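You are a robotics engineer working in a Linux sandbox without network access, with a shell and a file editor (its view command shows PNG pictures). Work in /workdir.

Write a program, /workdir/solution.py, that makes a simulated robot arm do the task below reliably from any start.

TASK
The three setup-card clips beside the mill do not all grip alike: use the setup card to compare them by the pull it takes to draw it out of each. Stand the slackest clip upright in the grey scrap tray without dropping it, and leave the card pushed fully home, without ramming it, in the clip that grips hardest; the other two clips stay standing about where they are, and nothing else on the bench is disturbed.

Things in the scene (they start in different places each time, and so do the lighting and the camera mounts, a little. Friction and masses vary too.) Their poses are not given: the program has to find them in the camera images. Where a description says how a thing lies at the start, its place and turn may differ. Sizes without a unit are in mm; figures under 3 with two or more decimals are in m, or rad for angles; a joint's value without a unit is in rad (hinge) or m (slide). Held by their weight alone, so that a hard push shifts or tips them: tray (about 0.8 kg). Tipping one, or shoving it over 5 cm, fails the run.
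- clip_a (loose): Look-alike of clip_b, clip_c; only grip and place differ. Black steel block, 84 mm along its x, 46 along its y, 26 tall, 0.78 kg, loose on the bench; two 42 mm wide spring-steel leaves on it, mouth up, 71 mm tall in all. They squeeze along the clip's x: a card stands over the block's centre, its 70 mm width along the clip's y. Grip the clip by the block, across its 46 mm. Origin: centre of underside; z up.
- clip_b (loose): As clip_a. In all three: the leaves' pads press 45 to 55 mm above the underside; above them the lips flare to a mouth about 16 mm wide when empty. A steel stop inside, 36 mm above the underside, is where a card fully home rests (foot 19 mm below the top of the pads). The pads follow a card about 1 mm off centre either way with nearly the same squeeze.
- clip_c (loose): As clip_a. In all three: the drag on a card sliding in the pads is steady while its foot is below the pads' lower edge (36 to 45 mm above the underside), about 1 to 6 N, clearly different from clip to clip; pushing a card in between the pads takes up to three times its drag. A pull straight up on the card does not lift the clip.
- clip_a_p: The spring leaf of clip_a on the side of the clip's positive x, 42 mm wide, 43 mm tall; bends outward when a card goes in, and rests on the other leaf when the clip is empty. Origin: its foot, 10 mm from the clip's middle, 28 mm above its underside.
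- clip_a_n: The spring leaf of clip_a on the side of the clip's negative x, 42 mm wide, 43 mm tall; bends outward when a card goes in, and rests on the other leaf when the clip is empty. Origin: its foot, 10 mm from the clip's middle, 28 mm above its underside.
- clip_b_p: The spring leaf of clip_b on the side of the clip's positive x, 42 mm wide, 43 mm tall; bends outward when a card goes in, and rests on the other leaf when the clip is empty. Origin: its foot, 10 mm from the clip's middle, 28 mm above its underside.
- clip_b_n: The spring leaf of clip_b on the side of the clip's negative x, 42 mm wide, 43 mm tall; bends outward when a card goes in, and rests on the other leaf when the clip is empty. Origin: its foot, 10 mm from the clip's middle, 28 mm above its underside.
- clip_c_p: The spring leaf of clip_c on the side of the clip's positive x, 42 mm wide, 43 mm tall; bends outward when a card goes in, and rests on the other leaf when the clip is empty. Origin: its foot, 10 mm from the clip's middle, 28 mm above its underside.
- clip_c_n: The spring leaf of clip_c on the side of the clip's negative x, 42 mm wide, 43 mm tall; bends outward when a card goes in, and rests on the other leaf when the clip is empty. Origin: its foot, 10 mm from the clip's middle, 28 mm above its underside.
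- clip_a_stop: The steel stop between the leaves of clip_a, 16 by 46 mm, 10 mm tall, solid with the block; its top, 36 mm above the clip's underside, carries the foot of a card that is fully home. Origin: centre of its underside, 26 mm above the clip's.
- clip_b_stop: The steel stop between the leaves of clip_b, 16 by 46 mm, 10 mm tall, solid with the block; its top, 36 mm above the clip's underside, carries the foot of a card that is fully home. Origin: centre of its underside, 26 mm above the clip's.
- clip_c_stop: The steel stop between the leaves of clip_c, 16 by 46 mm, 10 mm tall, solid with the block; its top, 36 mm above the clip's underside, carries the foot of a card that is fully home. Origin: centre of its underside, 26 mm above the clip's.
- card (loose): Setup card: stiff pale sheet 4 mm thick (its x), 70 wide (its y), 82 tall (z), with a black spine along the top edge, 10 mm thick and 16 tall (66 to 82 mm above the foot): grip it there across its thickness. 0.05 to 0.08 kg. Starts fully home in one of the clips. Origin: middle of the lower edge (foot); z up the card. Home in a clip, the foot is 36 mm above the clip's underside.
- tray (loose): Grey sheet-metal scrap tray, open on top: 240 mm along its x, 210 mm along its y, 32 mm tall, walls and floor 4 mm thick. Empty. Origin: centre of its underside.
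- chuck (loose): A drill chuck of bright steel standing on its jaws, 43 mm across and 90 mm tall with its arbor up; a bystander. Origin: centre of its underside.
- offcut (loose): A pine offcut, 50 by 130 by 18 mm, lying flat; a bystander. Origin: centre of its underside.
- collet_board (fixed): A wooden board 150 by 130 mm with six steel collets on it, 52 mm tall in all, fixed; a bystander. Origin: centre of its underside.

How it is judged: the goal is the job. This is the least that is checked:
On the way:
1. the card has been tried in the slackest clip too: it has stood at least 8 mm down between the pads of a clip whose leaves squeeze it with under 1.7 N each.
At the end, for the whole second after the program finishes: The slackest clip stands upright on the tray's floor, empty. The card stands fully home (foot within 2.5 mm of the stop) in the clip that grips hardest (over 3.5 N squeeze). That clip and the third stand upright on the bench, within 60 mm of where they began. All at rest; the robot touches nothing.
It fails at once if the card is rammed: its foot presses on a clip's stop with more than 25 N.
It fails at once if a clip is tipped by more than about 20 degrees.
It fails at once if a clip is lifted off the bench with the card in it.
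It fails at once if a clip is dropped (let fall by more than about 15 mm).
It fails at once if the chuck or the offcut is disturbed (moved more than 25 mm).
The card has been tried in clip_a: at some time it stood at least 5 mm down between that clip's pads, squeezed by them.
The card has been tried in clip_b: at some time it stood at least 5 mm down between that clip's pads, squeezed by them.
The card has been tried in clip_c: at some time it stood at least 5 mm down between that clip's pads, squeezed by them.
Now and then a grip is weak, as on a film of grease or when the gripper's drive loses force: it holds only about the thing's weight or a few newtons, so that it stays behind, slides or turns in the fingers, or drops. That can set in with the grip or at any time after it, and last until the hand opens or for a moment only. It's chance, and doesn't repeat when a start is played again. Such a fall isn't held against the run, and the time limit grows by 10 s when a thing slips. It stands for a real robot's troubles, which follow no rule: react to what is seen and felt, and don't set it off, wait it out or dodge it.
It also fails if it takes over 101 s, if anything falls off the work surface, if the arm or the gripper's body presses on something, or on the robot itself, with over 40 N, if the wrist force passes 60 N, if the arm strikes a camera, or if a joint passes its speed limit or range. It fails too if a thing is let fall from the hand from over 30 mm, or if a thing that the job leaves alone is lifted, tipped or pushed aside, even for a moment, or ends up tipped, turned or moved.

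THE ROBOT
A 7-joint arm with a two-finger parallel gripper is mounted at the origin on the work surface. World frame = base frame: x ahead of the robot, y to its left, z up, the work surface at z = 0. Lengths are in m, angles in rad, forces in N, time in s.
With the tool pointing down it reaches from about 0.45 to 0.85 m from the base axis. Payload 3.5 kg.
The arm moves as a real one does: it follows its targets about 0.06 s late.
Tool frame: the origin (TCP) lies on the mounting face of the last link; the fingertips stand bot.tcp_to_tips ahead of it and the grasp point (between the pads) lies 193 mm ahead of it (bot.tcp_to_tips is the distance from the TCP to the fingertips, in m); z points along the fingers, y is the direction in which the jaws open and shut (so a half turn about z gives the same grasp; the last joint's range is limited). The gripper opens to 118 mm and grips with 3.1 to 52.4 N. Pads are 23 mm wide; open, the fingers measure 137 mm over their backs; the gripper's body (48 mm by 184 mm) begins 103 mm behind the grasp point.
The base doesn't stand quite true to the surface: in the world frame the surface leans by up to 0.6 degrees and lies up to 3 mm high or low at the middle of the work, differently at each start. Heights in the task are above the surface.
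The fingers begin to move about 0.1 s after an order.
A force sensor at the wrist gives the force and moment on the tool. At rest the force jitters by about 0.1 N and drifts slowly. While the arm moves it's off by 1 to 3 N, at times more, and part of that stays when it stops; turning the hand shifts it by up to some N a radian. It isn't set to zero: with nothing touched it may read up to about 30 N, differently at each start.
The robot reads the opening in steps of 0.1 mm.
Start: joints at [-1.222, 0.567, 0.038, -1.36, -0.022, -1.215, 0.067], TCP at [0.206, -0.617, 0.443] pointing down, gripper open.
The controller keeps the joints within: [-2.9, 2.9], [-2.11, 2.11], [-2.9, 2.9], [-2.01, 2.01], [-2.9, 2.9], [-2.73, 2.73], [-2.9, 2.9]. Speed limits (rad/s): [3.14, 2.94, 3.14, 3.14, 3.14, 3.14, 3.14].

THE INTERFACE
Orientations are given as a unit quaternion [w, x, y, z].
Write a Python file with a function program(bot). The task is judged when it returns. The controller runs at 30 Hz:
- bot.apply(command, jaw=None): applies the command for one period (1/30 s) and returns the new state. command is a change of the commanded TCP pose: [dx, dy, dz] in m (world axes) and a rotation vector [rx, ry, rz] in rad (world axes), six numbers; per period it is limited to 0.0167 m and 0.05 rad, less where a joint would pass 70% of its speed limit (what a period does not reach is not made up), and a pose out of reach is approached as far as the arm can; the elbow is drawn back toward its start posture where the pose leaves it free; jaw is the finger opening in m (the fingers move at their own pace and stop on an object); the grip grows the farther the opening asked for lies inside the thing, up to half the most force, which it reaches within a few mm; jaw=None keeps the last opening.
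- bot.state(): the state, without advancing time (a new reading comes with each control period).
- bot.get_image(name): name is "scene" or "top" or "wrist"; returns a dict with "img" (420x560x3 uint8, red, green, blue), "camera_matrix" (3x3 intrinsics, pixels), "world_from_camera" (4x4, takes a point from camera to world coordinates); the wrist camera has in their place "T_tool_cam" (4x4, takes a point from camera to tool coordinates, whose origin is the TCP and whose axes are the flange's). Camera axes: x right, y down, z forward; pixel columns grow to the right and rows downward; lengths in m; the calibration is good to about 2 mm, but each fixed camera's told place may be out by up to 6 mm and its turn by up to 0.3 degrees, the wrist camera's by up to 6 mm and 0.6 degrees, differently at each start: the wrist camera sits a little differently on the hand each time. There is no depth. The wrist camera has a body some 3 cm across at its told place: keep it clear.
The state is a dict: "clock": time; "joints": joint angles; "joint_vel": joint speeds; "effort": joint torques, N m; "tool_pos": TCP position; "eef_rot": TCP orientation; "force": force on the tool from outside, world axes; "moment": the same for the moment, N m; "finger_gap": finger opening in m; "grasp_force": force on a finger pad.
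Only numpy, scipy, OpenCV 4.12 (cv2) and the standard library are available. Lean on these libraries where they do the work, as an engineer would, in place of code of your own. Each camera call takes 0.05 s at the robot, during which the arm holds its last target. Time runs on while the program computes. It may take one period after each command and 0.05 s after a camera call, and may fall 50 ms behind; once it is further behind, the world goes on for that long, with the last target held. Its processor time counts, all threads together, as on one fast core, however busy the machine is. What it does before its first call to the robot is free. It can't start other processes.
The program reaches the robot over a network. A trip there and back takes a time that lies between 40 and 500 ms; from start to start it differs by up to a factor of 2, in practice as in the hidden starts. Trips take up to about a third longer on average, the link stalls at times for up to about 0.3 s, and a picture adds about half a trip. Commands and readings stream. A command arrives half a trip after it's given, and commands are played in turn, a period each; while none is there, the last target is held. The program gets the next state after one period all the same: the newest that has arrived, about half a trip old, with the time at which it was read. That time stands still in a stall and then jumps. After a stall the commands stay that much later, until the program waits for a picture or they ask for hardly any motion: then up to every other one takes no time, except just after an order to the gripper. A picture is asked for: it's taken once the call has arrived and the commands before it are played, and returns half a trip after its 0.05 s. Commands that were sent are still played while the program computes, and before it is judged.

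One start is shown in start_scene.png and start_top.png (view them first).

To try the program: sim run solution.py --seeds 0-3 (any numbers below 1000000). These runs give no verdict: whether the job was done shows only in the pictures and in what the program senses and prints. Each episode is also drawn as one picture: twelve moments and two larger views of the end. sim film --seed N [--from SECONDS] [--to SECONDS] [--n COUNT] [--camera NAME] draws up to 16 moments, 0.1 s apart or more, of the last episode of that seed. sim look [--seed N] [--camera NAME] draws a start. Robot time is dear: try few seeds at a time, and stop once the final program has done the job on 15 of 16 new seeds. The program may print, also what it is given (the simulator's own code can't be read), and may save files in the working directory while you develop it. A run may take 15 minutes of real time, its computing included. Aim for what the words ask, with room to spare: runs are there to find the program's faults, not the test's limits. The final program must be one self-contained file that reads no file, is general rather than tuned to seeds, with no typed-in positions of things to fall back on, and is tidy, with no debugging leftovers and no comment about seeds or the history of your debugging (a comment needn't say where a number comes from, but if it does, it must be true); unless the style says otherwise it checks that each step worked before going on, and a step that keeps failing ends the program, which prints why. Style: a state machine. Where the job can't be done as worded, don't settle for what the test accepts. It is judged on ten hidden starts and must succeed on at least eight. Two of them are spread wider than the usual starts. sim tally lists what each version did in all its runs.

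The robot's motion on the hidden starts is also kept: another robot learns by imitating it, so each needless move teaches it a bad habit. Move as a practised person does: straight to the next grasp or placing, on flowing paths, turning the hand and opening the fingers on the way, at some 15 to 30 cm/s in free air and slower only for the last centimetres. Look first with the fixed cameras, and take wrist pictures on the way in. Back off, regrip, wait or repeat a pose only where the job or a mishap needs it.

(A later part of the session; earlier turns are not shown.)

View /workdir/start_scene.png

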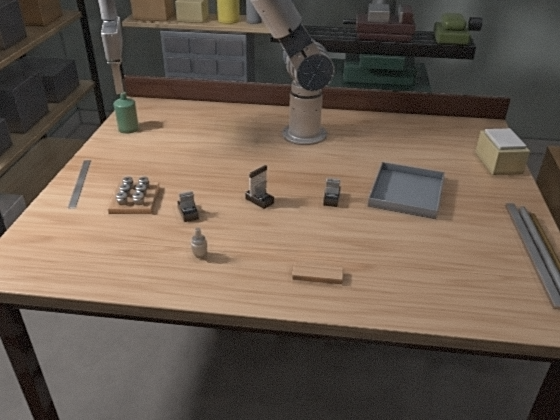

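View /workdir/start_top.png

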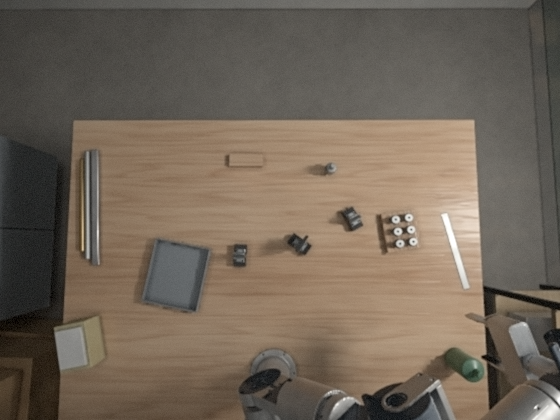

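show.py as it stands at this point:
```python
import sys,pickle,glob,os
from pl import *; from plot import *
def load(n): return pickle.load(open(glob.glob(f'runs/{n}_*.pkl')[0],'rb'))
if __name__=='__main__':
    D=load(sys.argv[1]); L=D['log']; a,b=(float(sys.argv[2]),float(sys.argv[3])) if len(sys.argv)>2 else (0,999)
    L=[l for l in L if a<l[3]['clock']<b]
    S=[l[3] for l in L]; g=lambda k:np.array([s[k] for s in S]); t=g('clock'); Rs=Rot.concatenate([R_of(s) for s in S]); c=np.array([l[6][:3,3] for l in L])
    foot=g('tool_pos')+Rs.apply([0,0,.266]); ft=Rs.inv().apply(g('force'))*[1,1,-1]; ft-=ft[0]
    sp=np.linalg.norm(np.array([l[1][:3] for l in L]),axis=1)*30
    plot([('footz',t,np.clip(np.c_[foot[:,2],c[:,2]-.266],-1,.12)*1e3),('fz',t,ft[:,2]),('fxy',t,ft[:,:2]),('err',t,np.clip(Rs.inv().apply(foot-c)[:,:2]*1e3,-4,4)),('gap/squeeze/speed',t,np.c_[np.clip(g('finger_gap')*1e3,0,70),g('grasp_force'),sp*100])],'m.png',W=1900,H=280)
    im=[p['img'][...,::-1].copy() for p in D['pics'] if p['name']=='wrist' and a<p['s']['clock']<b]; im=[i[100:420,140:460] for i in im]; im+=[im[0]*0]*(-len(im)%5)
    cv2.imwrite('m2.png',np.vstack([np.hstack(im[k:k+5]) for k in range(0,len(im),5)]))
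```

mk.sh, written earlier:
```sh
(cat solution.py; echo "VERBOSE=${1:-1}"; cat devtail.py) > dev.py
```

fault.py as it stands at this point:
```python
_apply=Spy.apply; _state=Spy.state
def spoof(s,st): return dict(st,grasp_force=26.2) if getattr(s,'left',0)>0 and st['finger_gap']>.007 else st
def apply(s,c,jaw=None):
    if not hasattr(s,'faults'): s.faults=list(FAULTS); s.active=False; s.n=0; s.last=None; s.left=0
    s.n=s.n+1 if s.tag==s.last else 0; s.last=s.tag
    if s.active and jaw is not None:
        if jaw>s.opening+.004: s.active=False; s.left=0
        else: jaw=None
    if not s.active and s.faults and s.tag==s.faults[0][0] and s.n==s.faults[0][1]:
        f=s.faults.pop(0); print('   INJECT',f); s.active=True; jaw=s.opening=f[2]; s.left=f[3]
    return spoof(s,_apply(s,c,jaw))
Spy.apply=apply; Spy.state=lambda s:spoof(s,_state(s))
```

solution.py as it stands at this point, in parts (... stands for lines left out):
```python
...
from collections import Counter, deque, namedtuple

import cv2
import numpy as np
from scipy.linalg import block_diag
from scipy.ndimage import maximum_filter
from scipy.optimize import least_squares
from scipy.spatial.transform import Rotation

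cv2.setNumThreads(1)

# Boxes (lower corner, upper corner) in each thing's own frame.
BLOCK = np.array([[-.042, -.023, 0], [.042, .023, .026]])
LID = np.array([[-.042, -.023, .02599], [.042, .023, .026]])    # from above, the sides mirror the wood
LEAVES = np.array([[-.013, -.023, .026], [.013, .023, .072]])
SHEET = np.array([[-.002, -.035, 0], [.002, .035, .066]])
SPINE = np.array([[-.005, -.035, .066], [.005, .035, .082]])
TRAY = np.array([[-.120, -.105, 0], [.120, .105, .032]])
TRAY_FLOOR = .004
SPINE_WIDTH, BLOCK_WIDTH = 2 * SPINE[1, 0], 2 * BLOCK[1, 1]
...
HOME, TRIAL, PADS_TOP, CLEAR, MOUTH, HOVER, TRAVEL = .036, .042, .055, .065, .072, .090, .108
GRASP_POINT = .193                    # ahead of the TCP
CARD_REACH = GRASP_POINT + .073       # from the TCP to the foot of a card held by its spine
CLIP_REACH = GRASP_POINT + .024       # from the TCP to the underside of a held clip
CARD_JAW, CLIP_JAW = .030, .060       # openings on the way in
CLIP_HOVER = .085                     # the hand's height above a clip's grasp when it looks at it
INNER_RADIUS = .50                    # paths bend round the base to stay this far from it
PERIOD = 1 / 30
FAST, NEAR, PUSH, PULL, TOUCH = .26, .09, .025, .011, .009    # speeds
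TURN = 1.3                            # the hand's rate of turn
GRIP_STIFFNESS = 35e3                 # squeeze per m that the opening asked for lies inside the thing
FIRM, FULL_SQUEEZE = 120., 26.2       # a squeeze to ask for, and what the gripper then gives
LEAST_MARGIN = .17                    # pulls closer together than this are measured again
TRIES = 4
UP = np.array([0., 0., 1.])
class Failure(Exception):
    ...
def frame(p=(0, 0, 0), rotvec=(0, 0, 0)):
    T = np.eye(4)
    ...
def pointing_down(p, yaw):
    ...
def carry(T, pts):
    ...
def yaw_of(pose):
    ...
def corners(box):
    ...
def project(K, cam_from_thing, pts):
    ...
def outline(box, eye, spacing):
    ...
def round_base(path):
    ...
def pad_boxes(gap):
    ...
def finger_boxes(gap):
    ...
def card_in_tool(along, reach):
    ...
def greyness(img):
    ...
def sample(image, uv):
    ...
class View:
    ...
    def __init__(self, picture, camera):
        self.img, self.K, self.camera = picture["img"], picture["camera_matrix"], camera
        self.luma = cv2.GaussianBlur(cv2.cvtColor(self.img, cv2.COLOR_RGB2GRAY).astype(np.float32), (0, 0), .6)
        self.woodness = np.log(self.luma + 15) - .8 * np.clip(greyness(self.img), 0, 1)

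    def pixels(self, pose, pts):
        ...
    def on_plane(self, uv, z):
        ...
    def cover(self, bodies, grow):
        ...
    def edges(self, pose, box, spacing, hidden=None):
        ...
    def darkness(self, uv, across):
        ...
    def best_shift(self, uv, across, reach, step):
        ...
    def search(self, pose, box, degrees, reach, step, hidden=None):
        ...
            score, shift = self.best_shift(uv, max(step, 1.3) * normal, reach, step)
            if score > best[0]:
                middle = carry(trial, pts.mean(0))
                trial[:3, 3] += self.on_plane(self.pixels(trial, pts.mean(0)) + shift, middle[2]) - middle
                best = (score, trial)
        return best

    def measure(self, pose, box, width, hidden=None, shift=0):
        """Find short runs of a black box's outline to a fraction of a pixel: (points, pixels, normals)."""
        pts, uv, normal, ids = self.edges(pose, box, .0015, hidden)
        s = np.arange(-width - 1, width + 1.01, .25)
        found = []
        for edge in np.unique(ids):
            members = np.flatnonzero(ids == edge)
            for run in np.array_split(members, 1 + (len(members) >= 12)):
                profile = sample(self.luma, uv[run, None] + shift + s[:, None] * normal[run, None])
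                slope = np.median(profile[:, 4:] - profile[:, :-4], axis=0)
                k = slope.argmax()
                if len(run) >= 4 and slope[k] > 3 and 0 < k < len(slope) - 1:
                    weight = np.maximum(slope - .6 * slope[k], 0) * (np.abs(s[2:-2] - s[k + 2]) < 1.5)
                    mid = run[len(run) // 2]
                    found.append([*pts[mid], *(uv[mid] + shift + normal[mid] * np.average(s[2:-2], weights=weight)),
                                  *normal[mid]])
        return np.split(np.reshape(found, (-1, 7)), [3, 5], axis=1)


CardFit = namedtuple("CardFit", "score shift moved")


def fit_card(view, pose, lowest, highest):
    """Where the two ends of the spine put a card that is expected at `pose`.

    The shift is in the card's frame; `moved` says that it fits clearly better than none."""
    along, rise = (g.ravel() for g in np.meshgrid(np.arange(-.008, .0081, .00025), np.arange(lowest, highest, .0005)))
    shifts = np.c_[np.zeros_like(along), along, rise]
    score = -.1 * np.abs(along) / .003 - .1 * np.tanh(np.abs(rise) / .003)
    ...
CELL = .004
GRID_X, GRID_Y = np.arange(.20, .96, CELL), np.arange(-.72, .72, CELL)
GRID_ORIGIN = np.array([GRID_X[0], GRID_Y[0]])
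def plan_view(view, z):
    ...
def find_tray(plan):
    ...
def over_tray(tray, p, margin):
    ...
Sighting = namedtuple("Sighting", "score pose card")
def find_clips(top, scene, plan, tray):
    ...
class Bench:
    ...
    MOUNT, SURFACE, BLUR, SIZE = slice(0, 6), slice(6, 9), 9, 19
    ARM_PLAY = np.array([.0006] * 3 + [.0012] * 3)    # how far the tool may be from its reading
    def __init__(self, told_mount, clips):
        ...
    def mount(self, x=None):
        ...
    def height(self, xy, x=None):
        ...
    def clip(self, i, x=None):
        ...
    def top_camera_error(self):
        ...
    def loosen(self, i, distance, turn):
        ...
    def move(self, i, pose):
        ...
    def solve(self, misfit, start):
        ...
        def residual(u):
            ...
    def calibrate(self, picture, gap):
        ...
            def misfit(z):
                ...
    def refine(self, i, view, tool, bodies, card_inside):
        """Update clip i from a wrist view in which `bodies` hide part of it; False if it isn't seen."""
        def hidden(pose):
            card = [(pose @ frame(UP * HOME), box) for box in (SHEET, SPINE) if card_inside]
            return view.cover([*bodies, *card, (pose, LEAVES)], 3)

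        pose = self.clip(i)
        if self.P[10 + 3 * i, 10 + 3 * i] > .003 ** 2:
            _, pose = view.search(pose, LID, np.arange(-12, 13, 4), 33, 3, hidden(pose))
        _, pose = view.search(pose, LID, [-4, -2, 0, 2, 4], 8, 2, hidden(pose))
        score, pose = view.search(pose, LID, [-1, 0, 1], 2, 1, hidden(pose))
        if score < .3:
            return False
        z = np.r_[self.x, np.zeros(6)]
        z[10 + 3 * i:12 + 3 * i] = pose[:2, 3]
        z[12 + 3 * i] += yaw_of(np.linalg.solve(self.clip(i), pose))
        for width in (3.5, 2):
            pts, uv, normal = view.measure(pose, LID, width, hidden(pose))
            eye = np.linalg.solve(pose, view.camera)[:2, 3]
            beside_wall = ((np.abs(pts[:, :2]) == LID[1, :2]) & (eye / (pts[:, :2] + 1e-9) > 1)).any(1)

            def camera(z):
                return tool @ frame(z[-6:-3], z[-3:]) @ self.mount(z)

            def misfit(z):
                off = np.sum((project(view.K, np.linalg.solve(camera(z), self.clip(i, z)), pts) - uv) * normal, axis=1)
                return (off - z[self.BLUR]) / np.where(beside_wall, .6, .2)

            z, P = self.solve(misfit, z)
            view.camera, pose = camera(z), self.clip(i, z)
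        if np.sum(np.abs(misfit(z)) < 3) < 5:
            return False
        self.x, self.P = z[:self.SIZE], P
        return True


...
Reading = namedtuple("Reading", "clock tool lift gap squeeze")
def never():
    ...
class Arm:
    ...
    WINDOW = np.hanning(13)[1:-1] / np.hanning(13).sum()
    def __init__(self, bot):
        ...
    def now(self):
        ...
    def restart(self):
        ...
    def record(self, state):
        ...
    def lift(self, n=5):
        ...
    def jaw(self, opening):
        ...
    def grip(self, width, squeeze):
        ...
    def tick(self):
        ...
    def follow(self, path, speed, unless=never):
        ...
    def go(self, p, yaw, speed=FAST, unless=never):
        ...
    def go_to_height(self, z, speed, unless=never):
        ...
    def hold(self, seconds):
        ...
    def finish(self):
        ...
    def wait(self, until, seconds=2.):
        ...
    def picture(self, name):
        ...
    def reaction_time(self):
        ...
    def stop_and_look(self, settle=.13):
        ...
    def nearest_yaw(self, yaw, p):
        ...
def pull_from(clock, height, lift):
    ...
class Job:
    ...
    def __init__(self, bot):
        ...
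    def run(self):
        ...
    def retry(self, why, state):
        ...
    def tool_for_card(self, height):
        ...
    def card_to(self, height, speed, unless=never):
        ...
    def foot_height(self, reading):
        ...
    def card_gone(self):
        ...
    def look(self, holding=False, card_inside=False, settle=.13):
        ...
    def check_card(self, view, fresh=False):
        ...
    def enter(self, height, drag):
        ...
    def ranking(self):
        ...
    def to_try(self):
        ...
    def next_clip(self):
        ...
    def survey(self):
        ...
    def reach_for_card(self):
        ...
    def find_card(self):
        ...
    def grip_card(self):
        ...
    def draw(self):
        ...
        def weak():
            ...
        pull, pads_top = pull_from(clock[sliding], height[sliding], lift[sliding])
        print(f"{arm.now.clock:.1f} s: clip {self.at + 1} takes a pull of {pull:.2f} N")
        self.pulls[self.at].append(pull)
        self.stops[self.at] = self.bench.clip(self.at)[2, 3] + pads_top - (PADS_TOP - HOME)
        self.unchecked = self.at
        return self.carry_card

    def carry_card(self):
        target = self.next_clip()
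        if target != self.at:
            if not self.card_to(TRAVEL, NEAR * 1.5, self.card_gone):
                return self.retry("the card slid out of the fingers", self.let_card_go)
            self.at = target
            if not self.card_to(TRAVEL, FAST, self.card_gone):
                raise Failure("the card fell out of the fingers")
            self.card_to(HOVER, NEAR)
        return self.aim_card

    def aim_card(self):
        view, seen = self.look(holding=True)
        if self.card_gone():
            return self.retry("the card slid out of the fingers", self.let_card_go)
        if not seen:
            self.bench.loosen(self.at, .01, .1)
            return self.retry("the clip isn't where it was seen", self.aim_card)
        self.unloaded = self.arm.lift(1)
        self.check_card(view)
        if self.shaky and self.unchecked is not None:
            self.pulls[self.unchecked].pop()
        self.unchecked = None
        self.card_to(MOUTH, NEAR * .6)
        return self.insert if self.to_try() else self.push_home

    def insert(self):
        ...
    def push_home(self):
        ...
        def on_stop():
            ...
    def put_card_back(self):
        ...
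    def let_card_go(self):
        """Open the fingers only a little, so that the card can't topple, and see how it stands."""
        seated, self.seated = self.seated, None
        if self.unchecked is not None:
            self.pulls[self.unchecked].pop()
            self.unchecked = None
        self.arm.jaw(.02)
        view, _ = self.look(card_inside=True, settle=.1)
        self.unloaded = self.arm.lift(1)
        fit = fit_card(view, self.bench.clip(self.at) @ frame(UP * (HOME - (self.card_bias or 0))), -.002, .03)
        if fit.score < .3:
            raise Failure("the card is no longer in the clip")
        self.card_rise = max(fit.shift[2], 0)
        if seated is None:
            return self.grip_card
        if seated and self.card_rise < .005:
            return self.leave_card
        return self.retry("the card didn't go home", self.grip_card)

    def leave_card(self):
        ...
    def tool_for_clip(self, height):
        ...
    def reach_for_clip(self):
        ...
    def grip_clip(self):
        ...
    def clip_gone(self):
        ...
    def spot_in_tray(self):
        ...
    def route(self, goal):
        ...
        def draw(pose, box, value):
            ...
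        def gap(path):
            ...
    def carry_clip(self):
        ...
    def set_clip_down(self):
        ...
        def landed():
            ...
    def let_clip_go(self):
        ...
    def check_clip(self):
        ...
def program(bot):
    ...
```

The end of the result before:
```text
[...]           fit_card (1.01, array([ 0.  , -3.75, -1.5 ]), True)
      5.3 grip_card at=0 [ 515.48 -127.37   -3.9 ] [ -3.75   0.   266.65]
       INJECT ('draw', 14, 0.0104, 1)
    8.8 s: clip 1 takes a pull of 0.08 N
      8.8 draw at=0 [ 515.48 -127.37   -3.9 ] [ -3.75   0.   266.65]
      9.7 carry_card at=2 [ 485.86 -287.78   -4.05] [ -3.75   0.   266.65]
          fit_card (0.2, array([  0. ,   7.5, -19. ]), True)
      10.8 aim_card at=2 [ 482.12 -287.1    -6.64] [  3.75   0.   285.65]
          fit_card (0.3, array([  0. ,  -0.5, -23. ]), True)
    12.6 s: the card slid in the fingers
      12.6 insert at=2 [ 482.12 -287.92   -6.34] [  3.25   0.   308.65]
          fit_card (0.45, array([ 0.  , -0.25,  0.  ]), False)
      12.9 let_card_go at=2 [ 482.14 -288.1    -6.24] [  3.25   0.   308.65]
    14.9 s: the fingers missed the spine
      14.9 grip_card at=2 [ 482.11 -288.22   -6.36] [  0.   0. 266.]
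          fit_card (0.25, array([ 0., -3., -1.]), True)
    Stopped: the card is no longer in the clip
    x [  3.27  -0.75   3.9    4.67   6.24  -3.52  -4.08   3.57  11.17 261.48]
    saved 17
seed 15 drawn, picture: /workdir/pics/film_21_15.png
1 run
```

```bash
cd /workdir; python3 - <<'E'
s=open('solution.py').read()
def cut(a,b,new=''):
    global s
    i=s.index(a); j=s.index(b,i); s=s[:i]+new+s[j:]
def rep(a,b):
    global s
    assert a in s,a
    s=s.replace(a,b)
cut("    def carry_card","    def aim_card",'''    def carry_card(self):
        source, target = self.at, self.next_clip()
        if target != source:
            if self.card_to(TRAVEL, NEAR * 1.5, self.card_gone):
                self.at = target
                self.card_to(TRAVEL, FAST, self.card_gone)
            if self.card_gone():
                self.at = source
                self.card_to(TRAVEL, FAST)
            self.card_to(HOVER, NEAR)
        return self.aim_card

''')
rep("""fit.score < .3:
            raise Failure("the card is no longer in the clip")""","""fit.score < .55:
            raise Failure("the card is neither in the fingers nor in the clip: it has fallen")""")
open('solution.py','w').write(s)
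s=open('fault.py').read()
rep("    return spoof(s,_apply","    if s.active and s.opening==.0104:\n        z=s.b.state()['tool_pos'][2]; s.z0=getattr(s,'z0',z)\n        if z>s.z0+.019: jaw=0.; s.active=False; s.left=0\n    return spoof(s,_apply")
open('fault.py','w').write(s)
E
sh mk.sh 1; (cat dev.py fault.py; echo "FAULTS=[('draw',14,.0104,1),('insert',3,.01001,1),('push_home',3,.01001,1),('carry_clip',40,.048,0)]") > devf.py; sim run devf.py --seeds 15
```

```text
seed 15: ran (10.09 s, 0.12 s of it while the program computed)
  peaks (forces smoothed over 0.04 s; joint_speed as a share of its limit): {'wrist_N': 2.56, 'joint_speed': 0.27}
  printed:
      0.5 survey at=0 [ 514.52 -124.11    0.  ] None
      2.9 reach_for_card at=0 [ 514.52 -124.11    0.  ] [  0.   0. 266.]
      3.6 find_card at=0 [ 516.46 -131.42    7.85] [  0.   0. 266.]
          fit_card (0.76, array([ 0., -3., -7.]), False)
      5.2 grip_card at=0 [ 515.94 -132.      7.78] [ -3.     0.   266.44]
       INJECT ('draw', 14, 0.0104, 1)
    7.7 s: the grip on the card gave way
      7.7 draw at=0 [ 515.94 -132.      7.78] [ -3.     0.   266.44]
          fit_card (0.36, array([ 0.,  0., 25.]), False)
      8.4 put_card_back at=0 [ 515.94 -132.      7.78] [ -3.     0.   266.44]
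          fit_card (0.35, array([ 0.  ,  0.25, 21.5 ]), True)
    Stopped: the card is neither in the fingers nor in the clip: it has fallen
    x [  3.25  -0.5    3.87   6.27   6.37  -3.43   7.36   6.09  -2.06 111.58]
    saved 18
seed 15 drawn, picture: /workdir/pics/film_22_15.png
1 run
```

```bash
cd /workdir; cat > t13.py <<'E'
from show import *; from solution import *
ims=[]
for n in (17,18):
    D=load(n); p=[p for p in D['pics'] if p['tag']=='find_card'][0]; x=[h[3] for h in D['hist'] if h[0]=='find_card'][0]
    B=Bench(p['T_tool_cam'],[frame([*D['hist'][0][3][10+3*j:12+3*j],0]) for j in range(3)]); B.x=x
    v=View(p,frame(p['s']['tool_pos'],R_of(p['s']).as_rotvec())@B.mount())
    for src in (p['img'][...,::-1],np.clip((v.woodness-3)*110,0,255).astype(np.uint8)[...,None].repeat(3,2)):
        im=cv2.resize(src,None,fx=5,fy=5,interpolation=cv2.INTER_CUBIC)
        for q in v.edges(B.clip(p['at']),LID,.003)[1]: cv2.circle(im,tuple((q*5+2).round().astype(int)),1,(0,255,0))
        ims.append(im[750:1400,1050:1850])
cv2.imwrite('m.png',np.vstack([np.hstack(ims[:2]),np.hstack(ims[2:])]))
E
python3 t13.py
```

View /workdir/m.png

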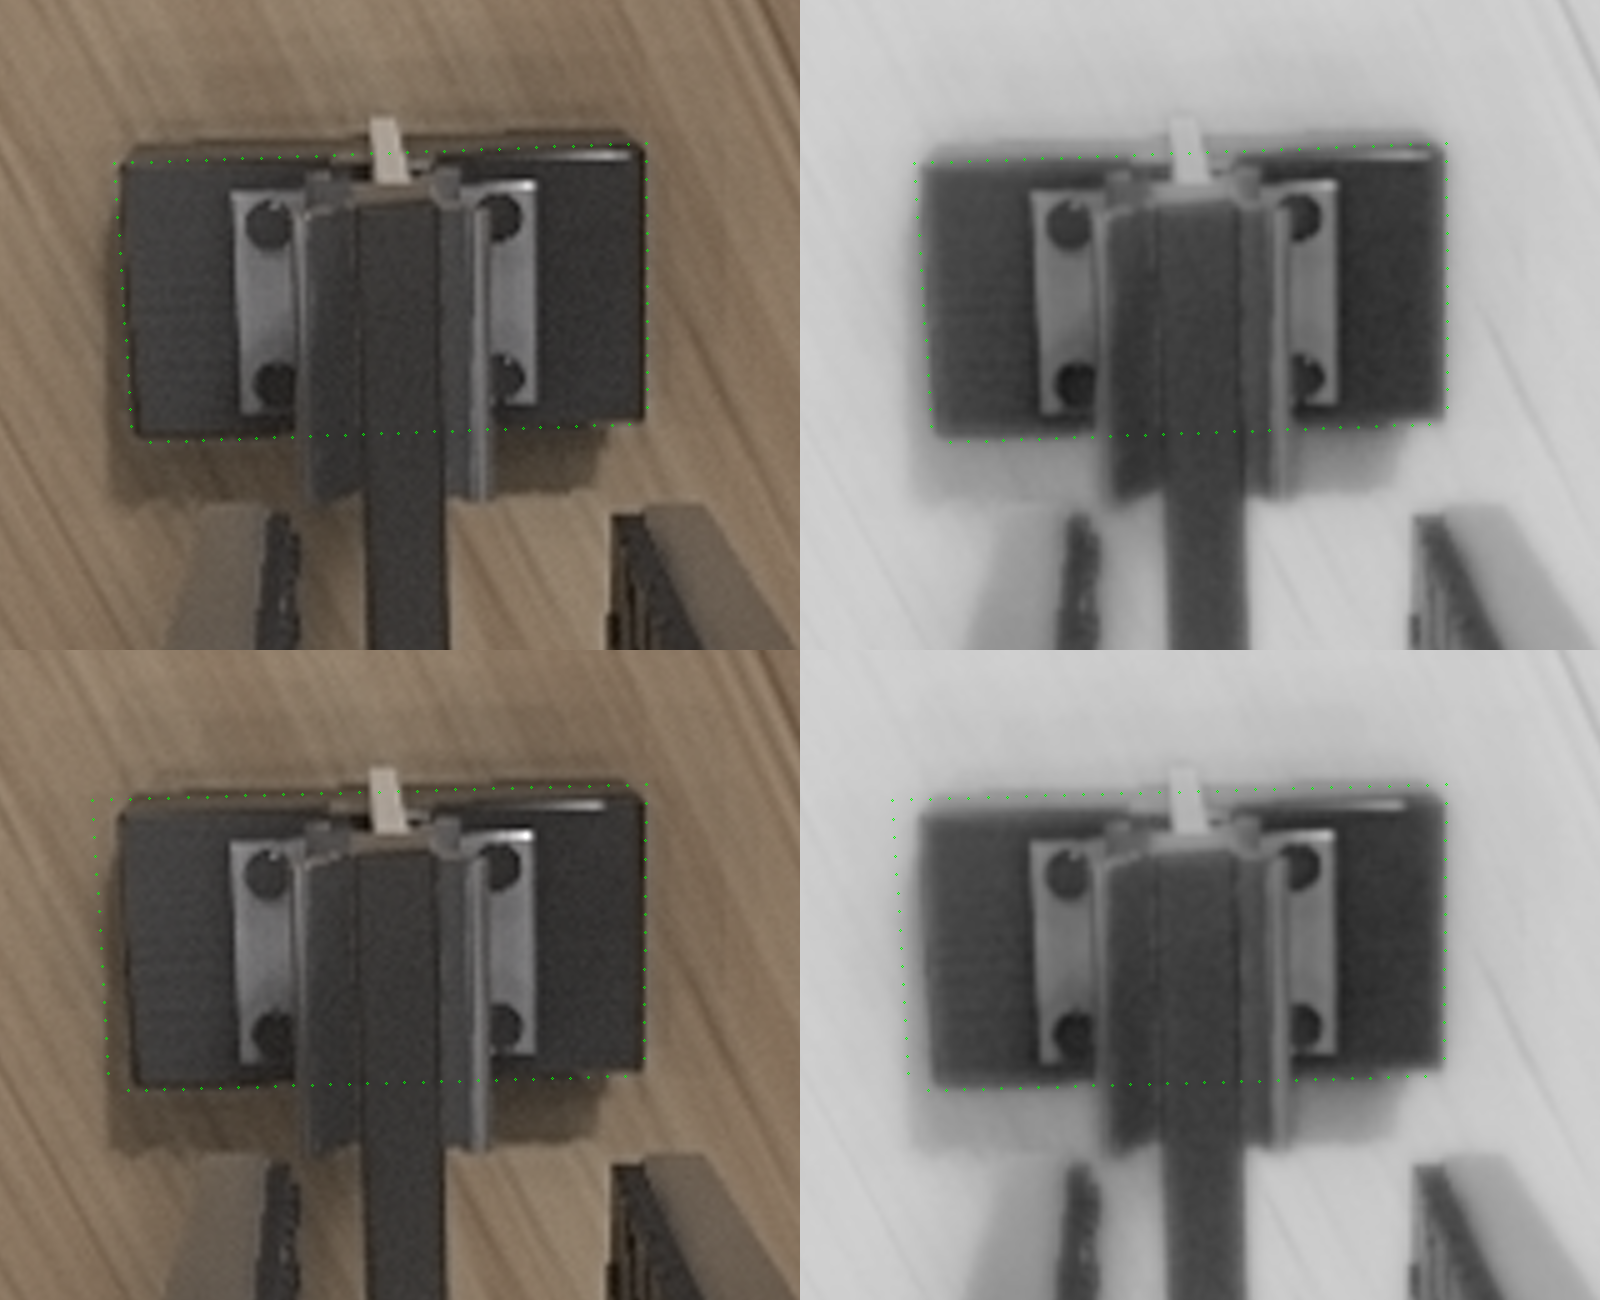

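```bash
cd /workdir; cat > replay.py <<'E'
from show import *; import solution as S, importlib; from solution import *
from multiprocessing import Pool
np.set_printoptions(precision=1,suppress=True,linewidth=200)
def tool_of(s): return frame(s['tool_pos'],R_of(s).as_rotvec())
def exits(D):
    out={}; cur=[]
    for l in D['log']+[('end',)]:
        if l[0]=='draw': cur.append(l)
        elif cur:
            t,i=np.unique([c[3]['clock'] for c in cur],return_index=True); z=np.array([c[3]['tool_pos'][2] for c in cur])[i]; f=np.array([c[3]['force'][2] for c in cur])[i]
            h=[h for h in D['hist'] if h[1]>=t[-1]][0]; x=h[3]; at=cur[0][4]; mid=np.array([D['hist'][0][3][10+3*j:12+3*j] for j in range(3)]).mean(0)
            off=x[6]+x[7:9]@(x[10+3*at:12+3*at]-mid)+cur[0][5][2,3]; m=(z>z.min()+.001)&(z-off<.065)
            if m.sum()>25: p,e=pull_from(t[m],z[m]-off,f[m]); out.setdefault(at,(e+off,p))
            cur=[]
    return out
def run(n):
    D=load(n); P=D['pics']; res=[]; E=exits(D); fails=0
    top,scene=[View(p,p['world_from_camera']) for p in P[:2]]; x0=D['hist'][0][3]
    for k in range(6):
        rng=np.random.default_rng(k); d=rng.normal(size=(3,3))*[.004,.004,.04]*(k>0)
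        B=Bench(P[2]['T_tool_cam'],[frame([*(x0[10+3*j:12+3*j]+d[j,:2]),0],UP*(x0[12+3*j]+d[j,2])) for j in range(3)])
        fails+=not B.calibrate(P[2],P[2]['s']['finger_gap']); first={}
        for p in P[3:]:
            if p['tag'] not in('find_card','grip_card','aim_card','insert'): continue
            tool=tool_of(p['s']); hold=p['tag']!='find_card'; card=D['log'][p['i']-1][5]
            v=View(p,tool@B.mount()); b=[(tool,q) for q in finger_boxes(p['s']['finger_gap'])]+[(tool@card,q) for q in (SHEET,SPINE) if hold]
            fails+=not B.refine(p['at'],v,tool,b,not hold)
            if p['tag']=='grip_card' or (p['tag']=='aim_card' and p['at'] not in first): first.setdefault(p['at'],B.clip(p['at'])[:3,3].copy())
            if p['tag']=='insert' and len(first)==3: break
        res.append(first)
    o=[i for i in res[0] if i in E]; A=np.array([[r[i] for i in res[0]] for r in res])*1e3
    e=np.array([[E[i][0]-r[i][2] for i in o] for r in res])*1e3
    return n,fails,np.ptp(A,axis=0).max(),A[0,:,2],(e[:,1:]-e[:,:1]) if len(o)>1 else np.zeros((6,0))
if __name__=='__main__':
    ns=[int(a) for a in sys.argv[1:]] or [0]+list(range(3,19)); al=[]
    for n,f,sp,z,e in Pool(4).map(run,ns):
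        print(n,'fails',f,'spread %.1f'%sp,'z',z,'felt-seen',e[0])
        if n not in(10,11,15,17,18): al+=list(e.ravel())
    print('rms %.2f max %.2f'%(np.sqrt(np.mean(np.square(al))),np.abs(al).max()))
E
export OMP_NUM_THREADS=1 OPENBLAS_NUM_THREADS=1; python3 replay.py
python3 - <<'E'
s=open('solution.py').read()
def rep(a,b):
    global s
    assert a in s,a
    s=s.replace(a,b)
rep("        self.woodness = np.log(self.luma + 15) - .8 * np.clip(greyness(self.img), 0, 1)","        self.grey = np.clip(greyness(self.img), 0, 1)\n        self.woodness = np.log(self.luma + 15) - .8 * self.grey")
rep("""                profile = sample(self.luma, uv[run, None] + shift + s[:, None] * normal[run, None])
                slope = np.median(profile[:, 4:] - profile[:, :-4], axis=0)
                k = slope.argmax()
""","""                across = uv[run, None] + shift + s[:, None] * normal[run, None]
                slope, tint = (np.median(p[:, 4:] - p[:, :-4], axis=0)
                               for p in (sample(self.luma, across), -sample(self.grey, across)))
                slope = slope * ((np.maximum(tint, 0) + .03) / (max(tint.max(), 0) + .03)) ** 2 if off_wood else slope
                k = slope.argmax()
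""")
rep("hidden=None, shift=0)","hidden=None, shift=0, off_wood=False)")
rep("view.measure(pose, LID, width, hidden(pose))","view.measure(pose, LID, width, hidden(pose), off_wood=True)")
open('solution.py','w').write(s)
E
python3 replay.py
```

```text
0 fails 0 spread 0.5 z [-0.9  0.3 -0.2] felt-seen [-0.2  1.1]
3 fails 0 spread 0.3 z [-1.4 -1.1 -1.5] felt-seen [1.3 0.6]
4 fails 0 spread 0.6 z [-0.8 -2.8 -3.9] felt-seen [1.7 3.2]
5 fails 0 spread 0.5 z [-0.8 -3.6 -3.8] felt-seen [1.1 0.7]
6 fails 0 spread 0.4 z [-6.6 -5.  -5.1] felt-seen [-1.   0.2]
7 fails 0 spread 0.5 z [-3.2 -4.5 -2.7] felt-seen [-0.1 -0.2]
8 fails 0 spread 0.6 z [-3.7 -1.  -0.8] felt-seen [-0.1  0.4]
9 fails 0 spread 0.4 z [-1.8 -2.7 -2.5] felt-seen [1.  0.5]
10 fails 0 spread 0.7 z [3.8 2.3 3. ] felt-seen [0.1 1.1]
11 fails 0 spread 0.6 z [-2.8 -2.9 -2.7] felt-seen [-4.  -4.9]
12 fails 0 spread 0.8 z [-1.6 -2.4 -3.3] felt-seen [-0.1  0.7]
13 fails 0 spread 0.4 z [-0.1 -2.6 -5.3] felt-seen [-0.4  2. ]
14 fails 0 spread 0.6 z [-1.6 -1.9 -3.1] felt-seen [1.1 1.3]
15 fails 0 spread 0.7 z [ 0.6 -1.2 -2.4] felt-seen [5.5 4.8]
16 fails 0 spread 0.4 z [-5.3 -4.3 -5.8] felt-seen [0.6 1.3]
17 fails 1 spread 14.6 z [-3.9 -6.6] felt-seen []
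18 fails 0 spread 11.5 z [7.8] felt-seen []
rms 1.17 max 3.28
0 fails 0 spread 0.5 z [-3.6 -2.1 -4. ] felt-seen [-0.5  2.1]
3 fails 0 spread 0.4 z [-3.9 -2.9 -2.8] felt-seen [ 0.7 -0.6]
4 fails 0 spread 0.6 z [-4.  -5.1 -5.3] felt-seen [0.8 1.4]
5 fails 0 spread 0.5 z [-3.7 -7.3 -7.1] felt-seen [1.9 1.1]
6 fails 0 spread 1.1 z [-11.5  -9.   -9. ] felt-seen [-1.9 -0.8]
7 fails 0 spread 0.4 z [-6.9 -8.6 -7.2] felt-seen [0.4 0.6]
8 fails 0 spread 0.6 z [-7.7 -4.6 -3.9] felt-seen [-0.5 -0.4]
9 fails 0 spread 0.5 z [-5.3 -6.3 -6.2] felt-seen [1.1 0.7]
10 fails 0 spread 0.6 z [-0.1 -2.1 -0.7] felt-seen [0.5 0.8]
11 fails 0 spread 0.6 z [-5.7 -5.7 -5.6] felt-seen [-4.2 -5. ]
12 fails 0 spread 0.5 z [-2.7 -5.2 -6.4] felt-seen [1.5 2.7]
13 fails 3 spread 0.5 z [-3.3 -4.5 -6.9] felt-seen [-1.6  0.5]
14 fails 0 spread 0.8 z [-3.9 -4.6 -6.1] felt-seen [1.5 2.1]
15 fails 1 spread 0.7 z [-3.2 -3.4 -5.3] felt-seen [3.9 4. ]
16 fails 0 spread 0.5 z [-8.5 -7.3 -7.9] felt-seen [0.4 0.1]
17 fails 0 spread 0.3 z [-6.4 -9.7] felt-seen []
18 fails 0 spread 0.2 z [-6.4] felt-seen []
rms 1.27 max 2.82
```

```bash
cd /workdir; export OMP_NUM_THREADS=1 OPENBLAS_NUM_THREADS=1; python3 - <<'E'
s=open('solution.py').read()
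i=s.index("    def measure("); j=s.index("CardFit = ")
s=s[:i]+'''    def measure(self, pose, box, width, hidden=None, shift=0):
        """Find short runs of a black box's outline to a fraction of a pixel: (points, pixels, normals).

        Of the steps in brightness it takes one at which the colour changes too, unlike a shadow's."""
        pts, uv, normal, ids = self.edges(pose, box, .0015, hidden)
        s = np.arange(-width - 1, width + 1.01, .25)
        found = []
        for edge in np.unique(ids):
            members = np.flatnonzero(ids == edge)
            for run in np.array_split(members, 1 + (len(members) >= 12)):
                across = uv[run, None] + shift + s[:, None] * normal[run, None]
                slope, tint = (np.mean(p[:, 4:] - p[:, :-4], axis=0)
                               for p in (sample(self.luma, across), -sample(self.grey, across)))
                steps = find_peaks(slope, height=3)[0]
                if len(run) >= 4 and len(steps):
                    k = steps[np.argmax(slope[steps] * (np.maximum(tint[steps], 0) + .05) ** 2)]
                    a, b, c = slope[k - 1:k + 2]
                    offset = s[k + 2] + .125 * (a - c) / (a - 2 * b + c - 1e-6)
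                    mid = run[len(run) // 2]
                    found.append([*pts[mid], *(uv[mid] + shift + offset * normal[mid]), *normal[mid]])
        return np.split(np.reshape(found, (-1, 7)), [3, 5], axis=1)


'''+s[j:]
s=s.replace(", off_wood=True","").replace("from scipy.spatial","from scipy.signal import find_peaks\nfrom scipy.spatial")
open('solution.py','w').write(s)
E
python3 replay.py
```

```text
0 fails 0 spread 2.7 z [-0.7  0.4 -3. ] felt-seen [-0.1  4.1]
3 fails 0 spread 1.1 z [-2.6 -1.3 -1.8] felt-seen [ 0.3 -0.3]
4 fails 0 spread 0.6 z [-0.9 -2.7 -3.9] felt-seen [1.5 3.1]
5 fails 0 spread 0.4 z [-0.5 -3.7 -3.9] felt-seen [1.6 1.1]
6 fails 0 spread 0.5 z [-6.4 -5.  -5.6] felt-seen [-0.9  0.9]
7 fails 0 spread 0.5 z [-3.5 -4.5 -2.8] felt-seen [-0.4 -0.4]
8 fails 0 spread 0.6 z [-3.6 -0.9 -0.7] felt-seen [-0.1  0.5]
9 fails 0 spread 0.5 z [-1.8 -2.6 -2.5] felt-seen [0.8 0.3]
10 fails 0 spread 0.7 z [3.8 2.6 3.1] felt-seen [-0.3  0.9]
11 fails 0 spread 0.6 z [-3.1 -3.2 -3. ] felt-seen [-4.  -4.9]
12 fails 0 spread 0.4 z [-1.7 -2.5 -3.1] felt-seen [-0.1  0.4]
13 fails 0 spread 0.4 z [-0.1 -2.9 -5.4] felt-seen [-0.   2.2]
14 fails 0 spread 0.5 z [-1.9 -2.1 -3.2] felt-seen [1.  1.2]
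15 fails 0 spread 0.7 z [ 0.6 -1.3 -2.2] felt-seen [5.6 4.6]
16 fails 0 spread 0.4 z [-5.  -4.2 -5.5] felt-seen [0.8 1.3]
17 fails 0 spread 0.3 z [-4.2 -6.9] felt-seen []
18 fails 0 spread 0.1 z [-3.8] felt-seen []
rms 1.31 max 4.12
```

```bash
cd /workdir; cat > t14.py <<'E'
from replay import *
ims=[]
for n,idx in ((0,5),(4,0),(4,5),(13,0),(13,5),(3,0)):
    D=load(n); P=D['pics']; x0=D['hist'][0][3]
    B=Bench(P[2]['T_tool_cam'],[frame([*x0[10+3*j:12+3*j],0],UP*x0[12+3*j]) for j in range(3)]); B.calibrate(P[2],P[2]['s']['finger_gap'])
    got=[]; om=View.measure
    def m(s,*a,**k): r=om(s,*a,**k); got.append(r); return r
    View.measure=m
    for k,p in enumerate(P[3:]):
        tool=tool_of(p['s']); hold=p['tag']!='find_card'; card=D['log'][p['i']-1][5]
        v=View(p,tool@B.mount()); B.refine(p['at'],v,tool,[(tool,q) for q in finger_boxes(p['s']['finger_gap'])]+[(tool@card,q) for q in (SHEET,SPINE) if hold],not hold)
        if k==idx-(idx>0): break
    View.measure=om
    pts,uv,nr=got[-1]; print(n,p['tag'],np.round(np.sum((v.pixels(B.clip(p['at']),pts)-uv)*nr,1),1))
    im=cv2.resize(p['img'][...,::-1],None,fx=6,fy=6,interpolation=cv2.INTER_CUBIC); im=(255*(im/255.)**.7).astype(np.uint8)
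    for q in uv: cv2.circle(im,tuple((q*6+2.5).round().astype(int)),2,(0,255,0),-1)
    c=(uv.mean(0)*6).astype(int); ims.append(im[c[1]-260:c[1]+260,c[0]-420:c[0]+420])
cv2.imwrite('m.png',np.vstack([np.hstack(ims[k:k+2]) for k in (0,2,4)]))
E
python3 t14.py
```

View /workdir/m.png

```text
0 aim_card [-0.3 -0.   0.1  0.2  0.7  0.2  0.5  0.2]
4 find_card [0.  0.2 0.2 0.2 0.2 0.2 0.2]
4 aim_card [-0.1  0.1  0.2  0.2  0.2  0.1  0.3 -0. ]
13 find_card [0.2 0.7 0.2 0.2 0.1 0.3 0.2 0.2]
13 aim_card [-0.4  0.4  0.3  0.1 -0.   0.6  0.3  0.2]
3 find_card [-0.1 -0.2  0.1  0.6  0.1  0.3  0.2]
```

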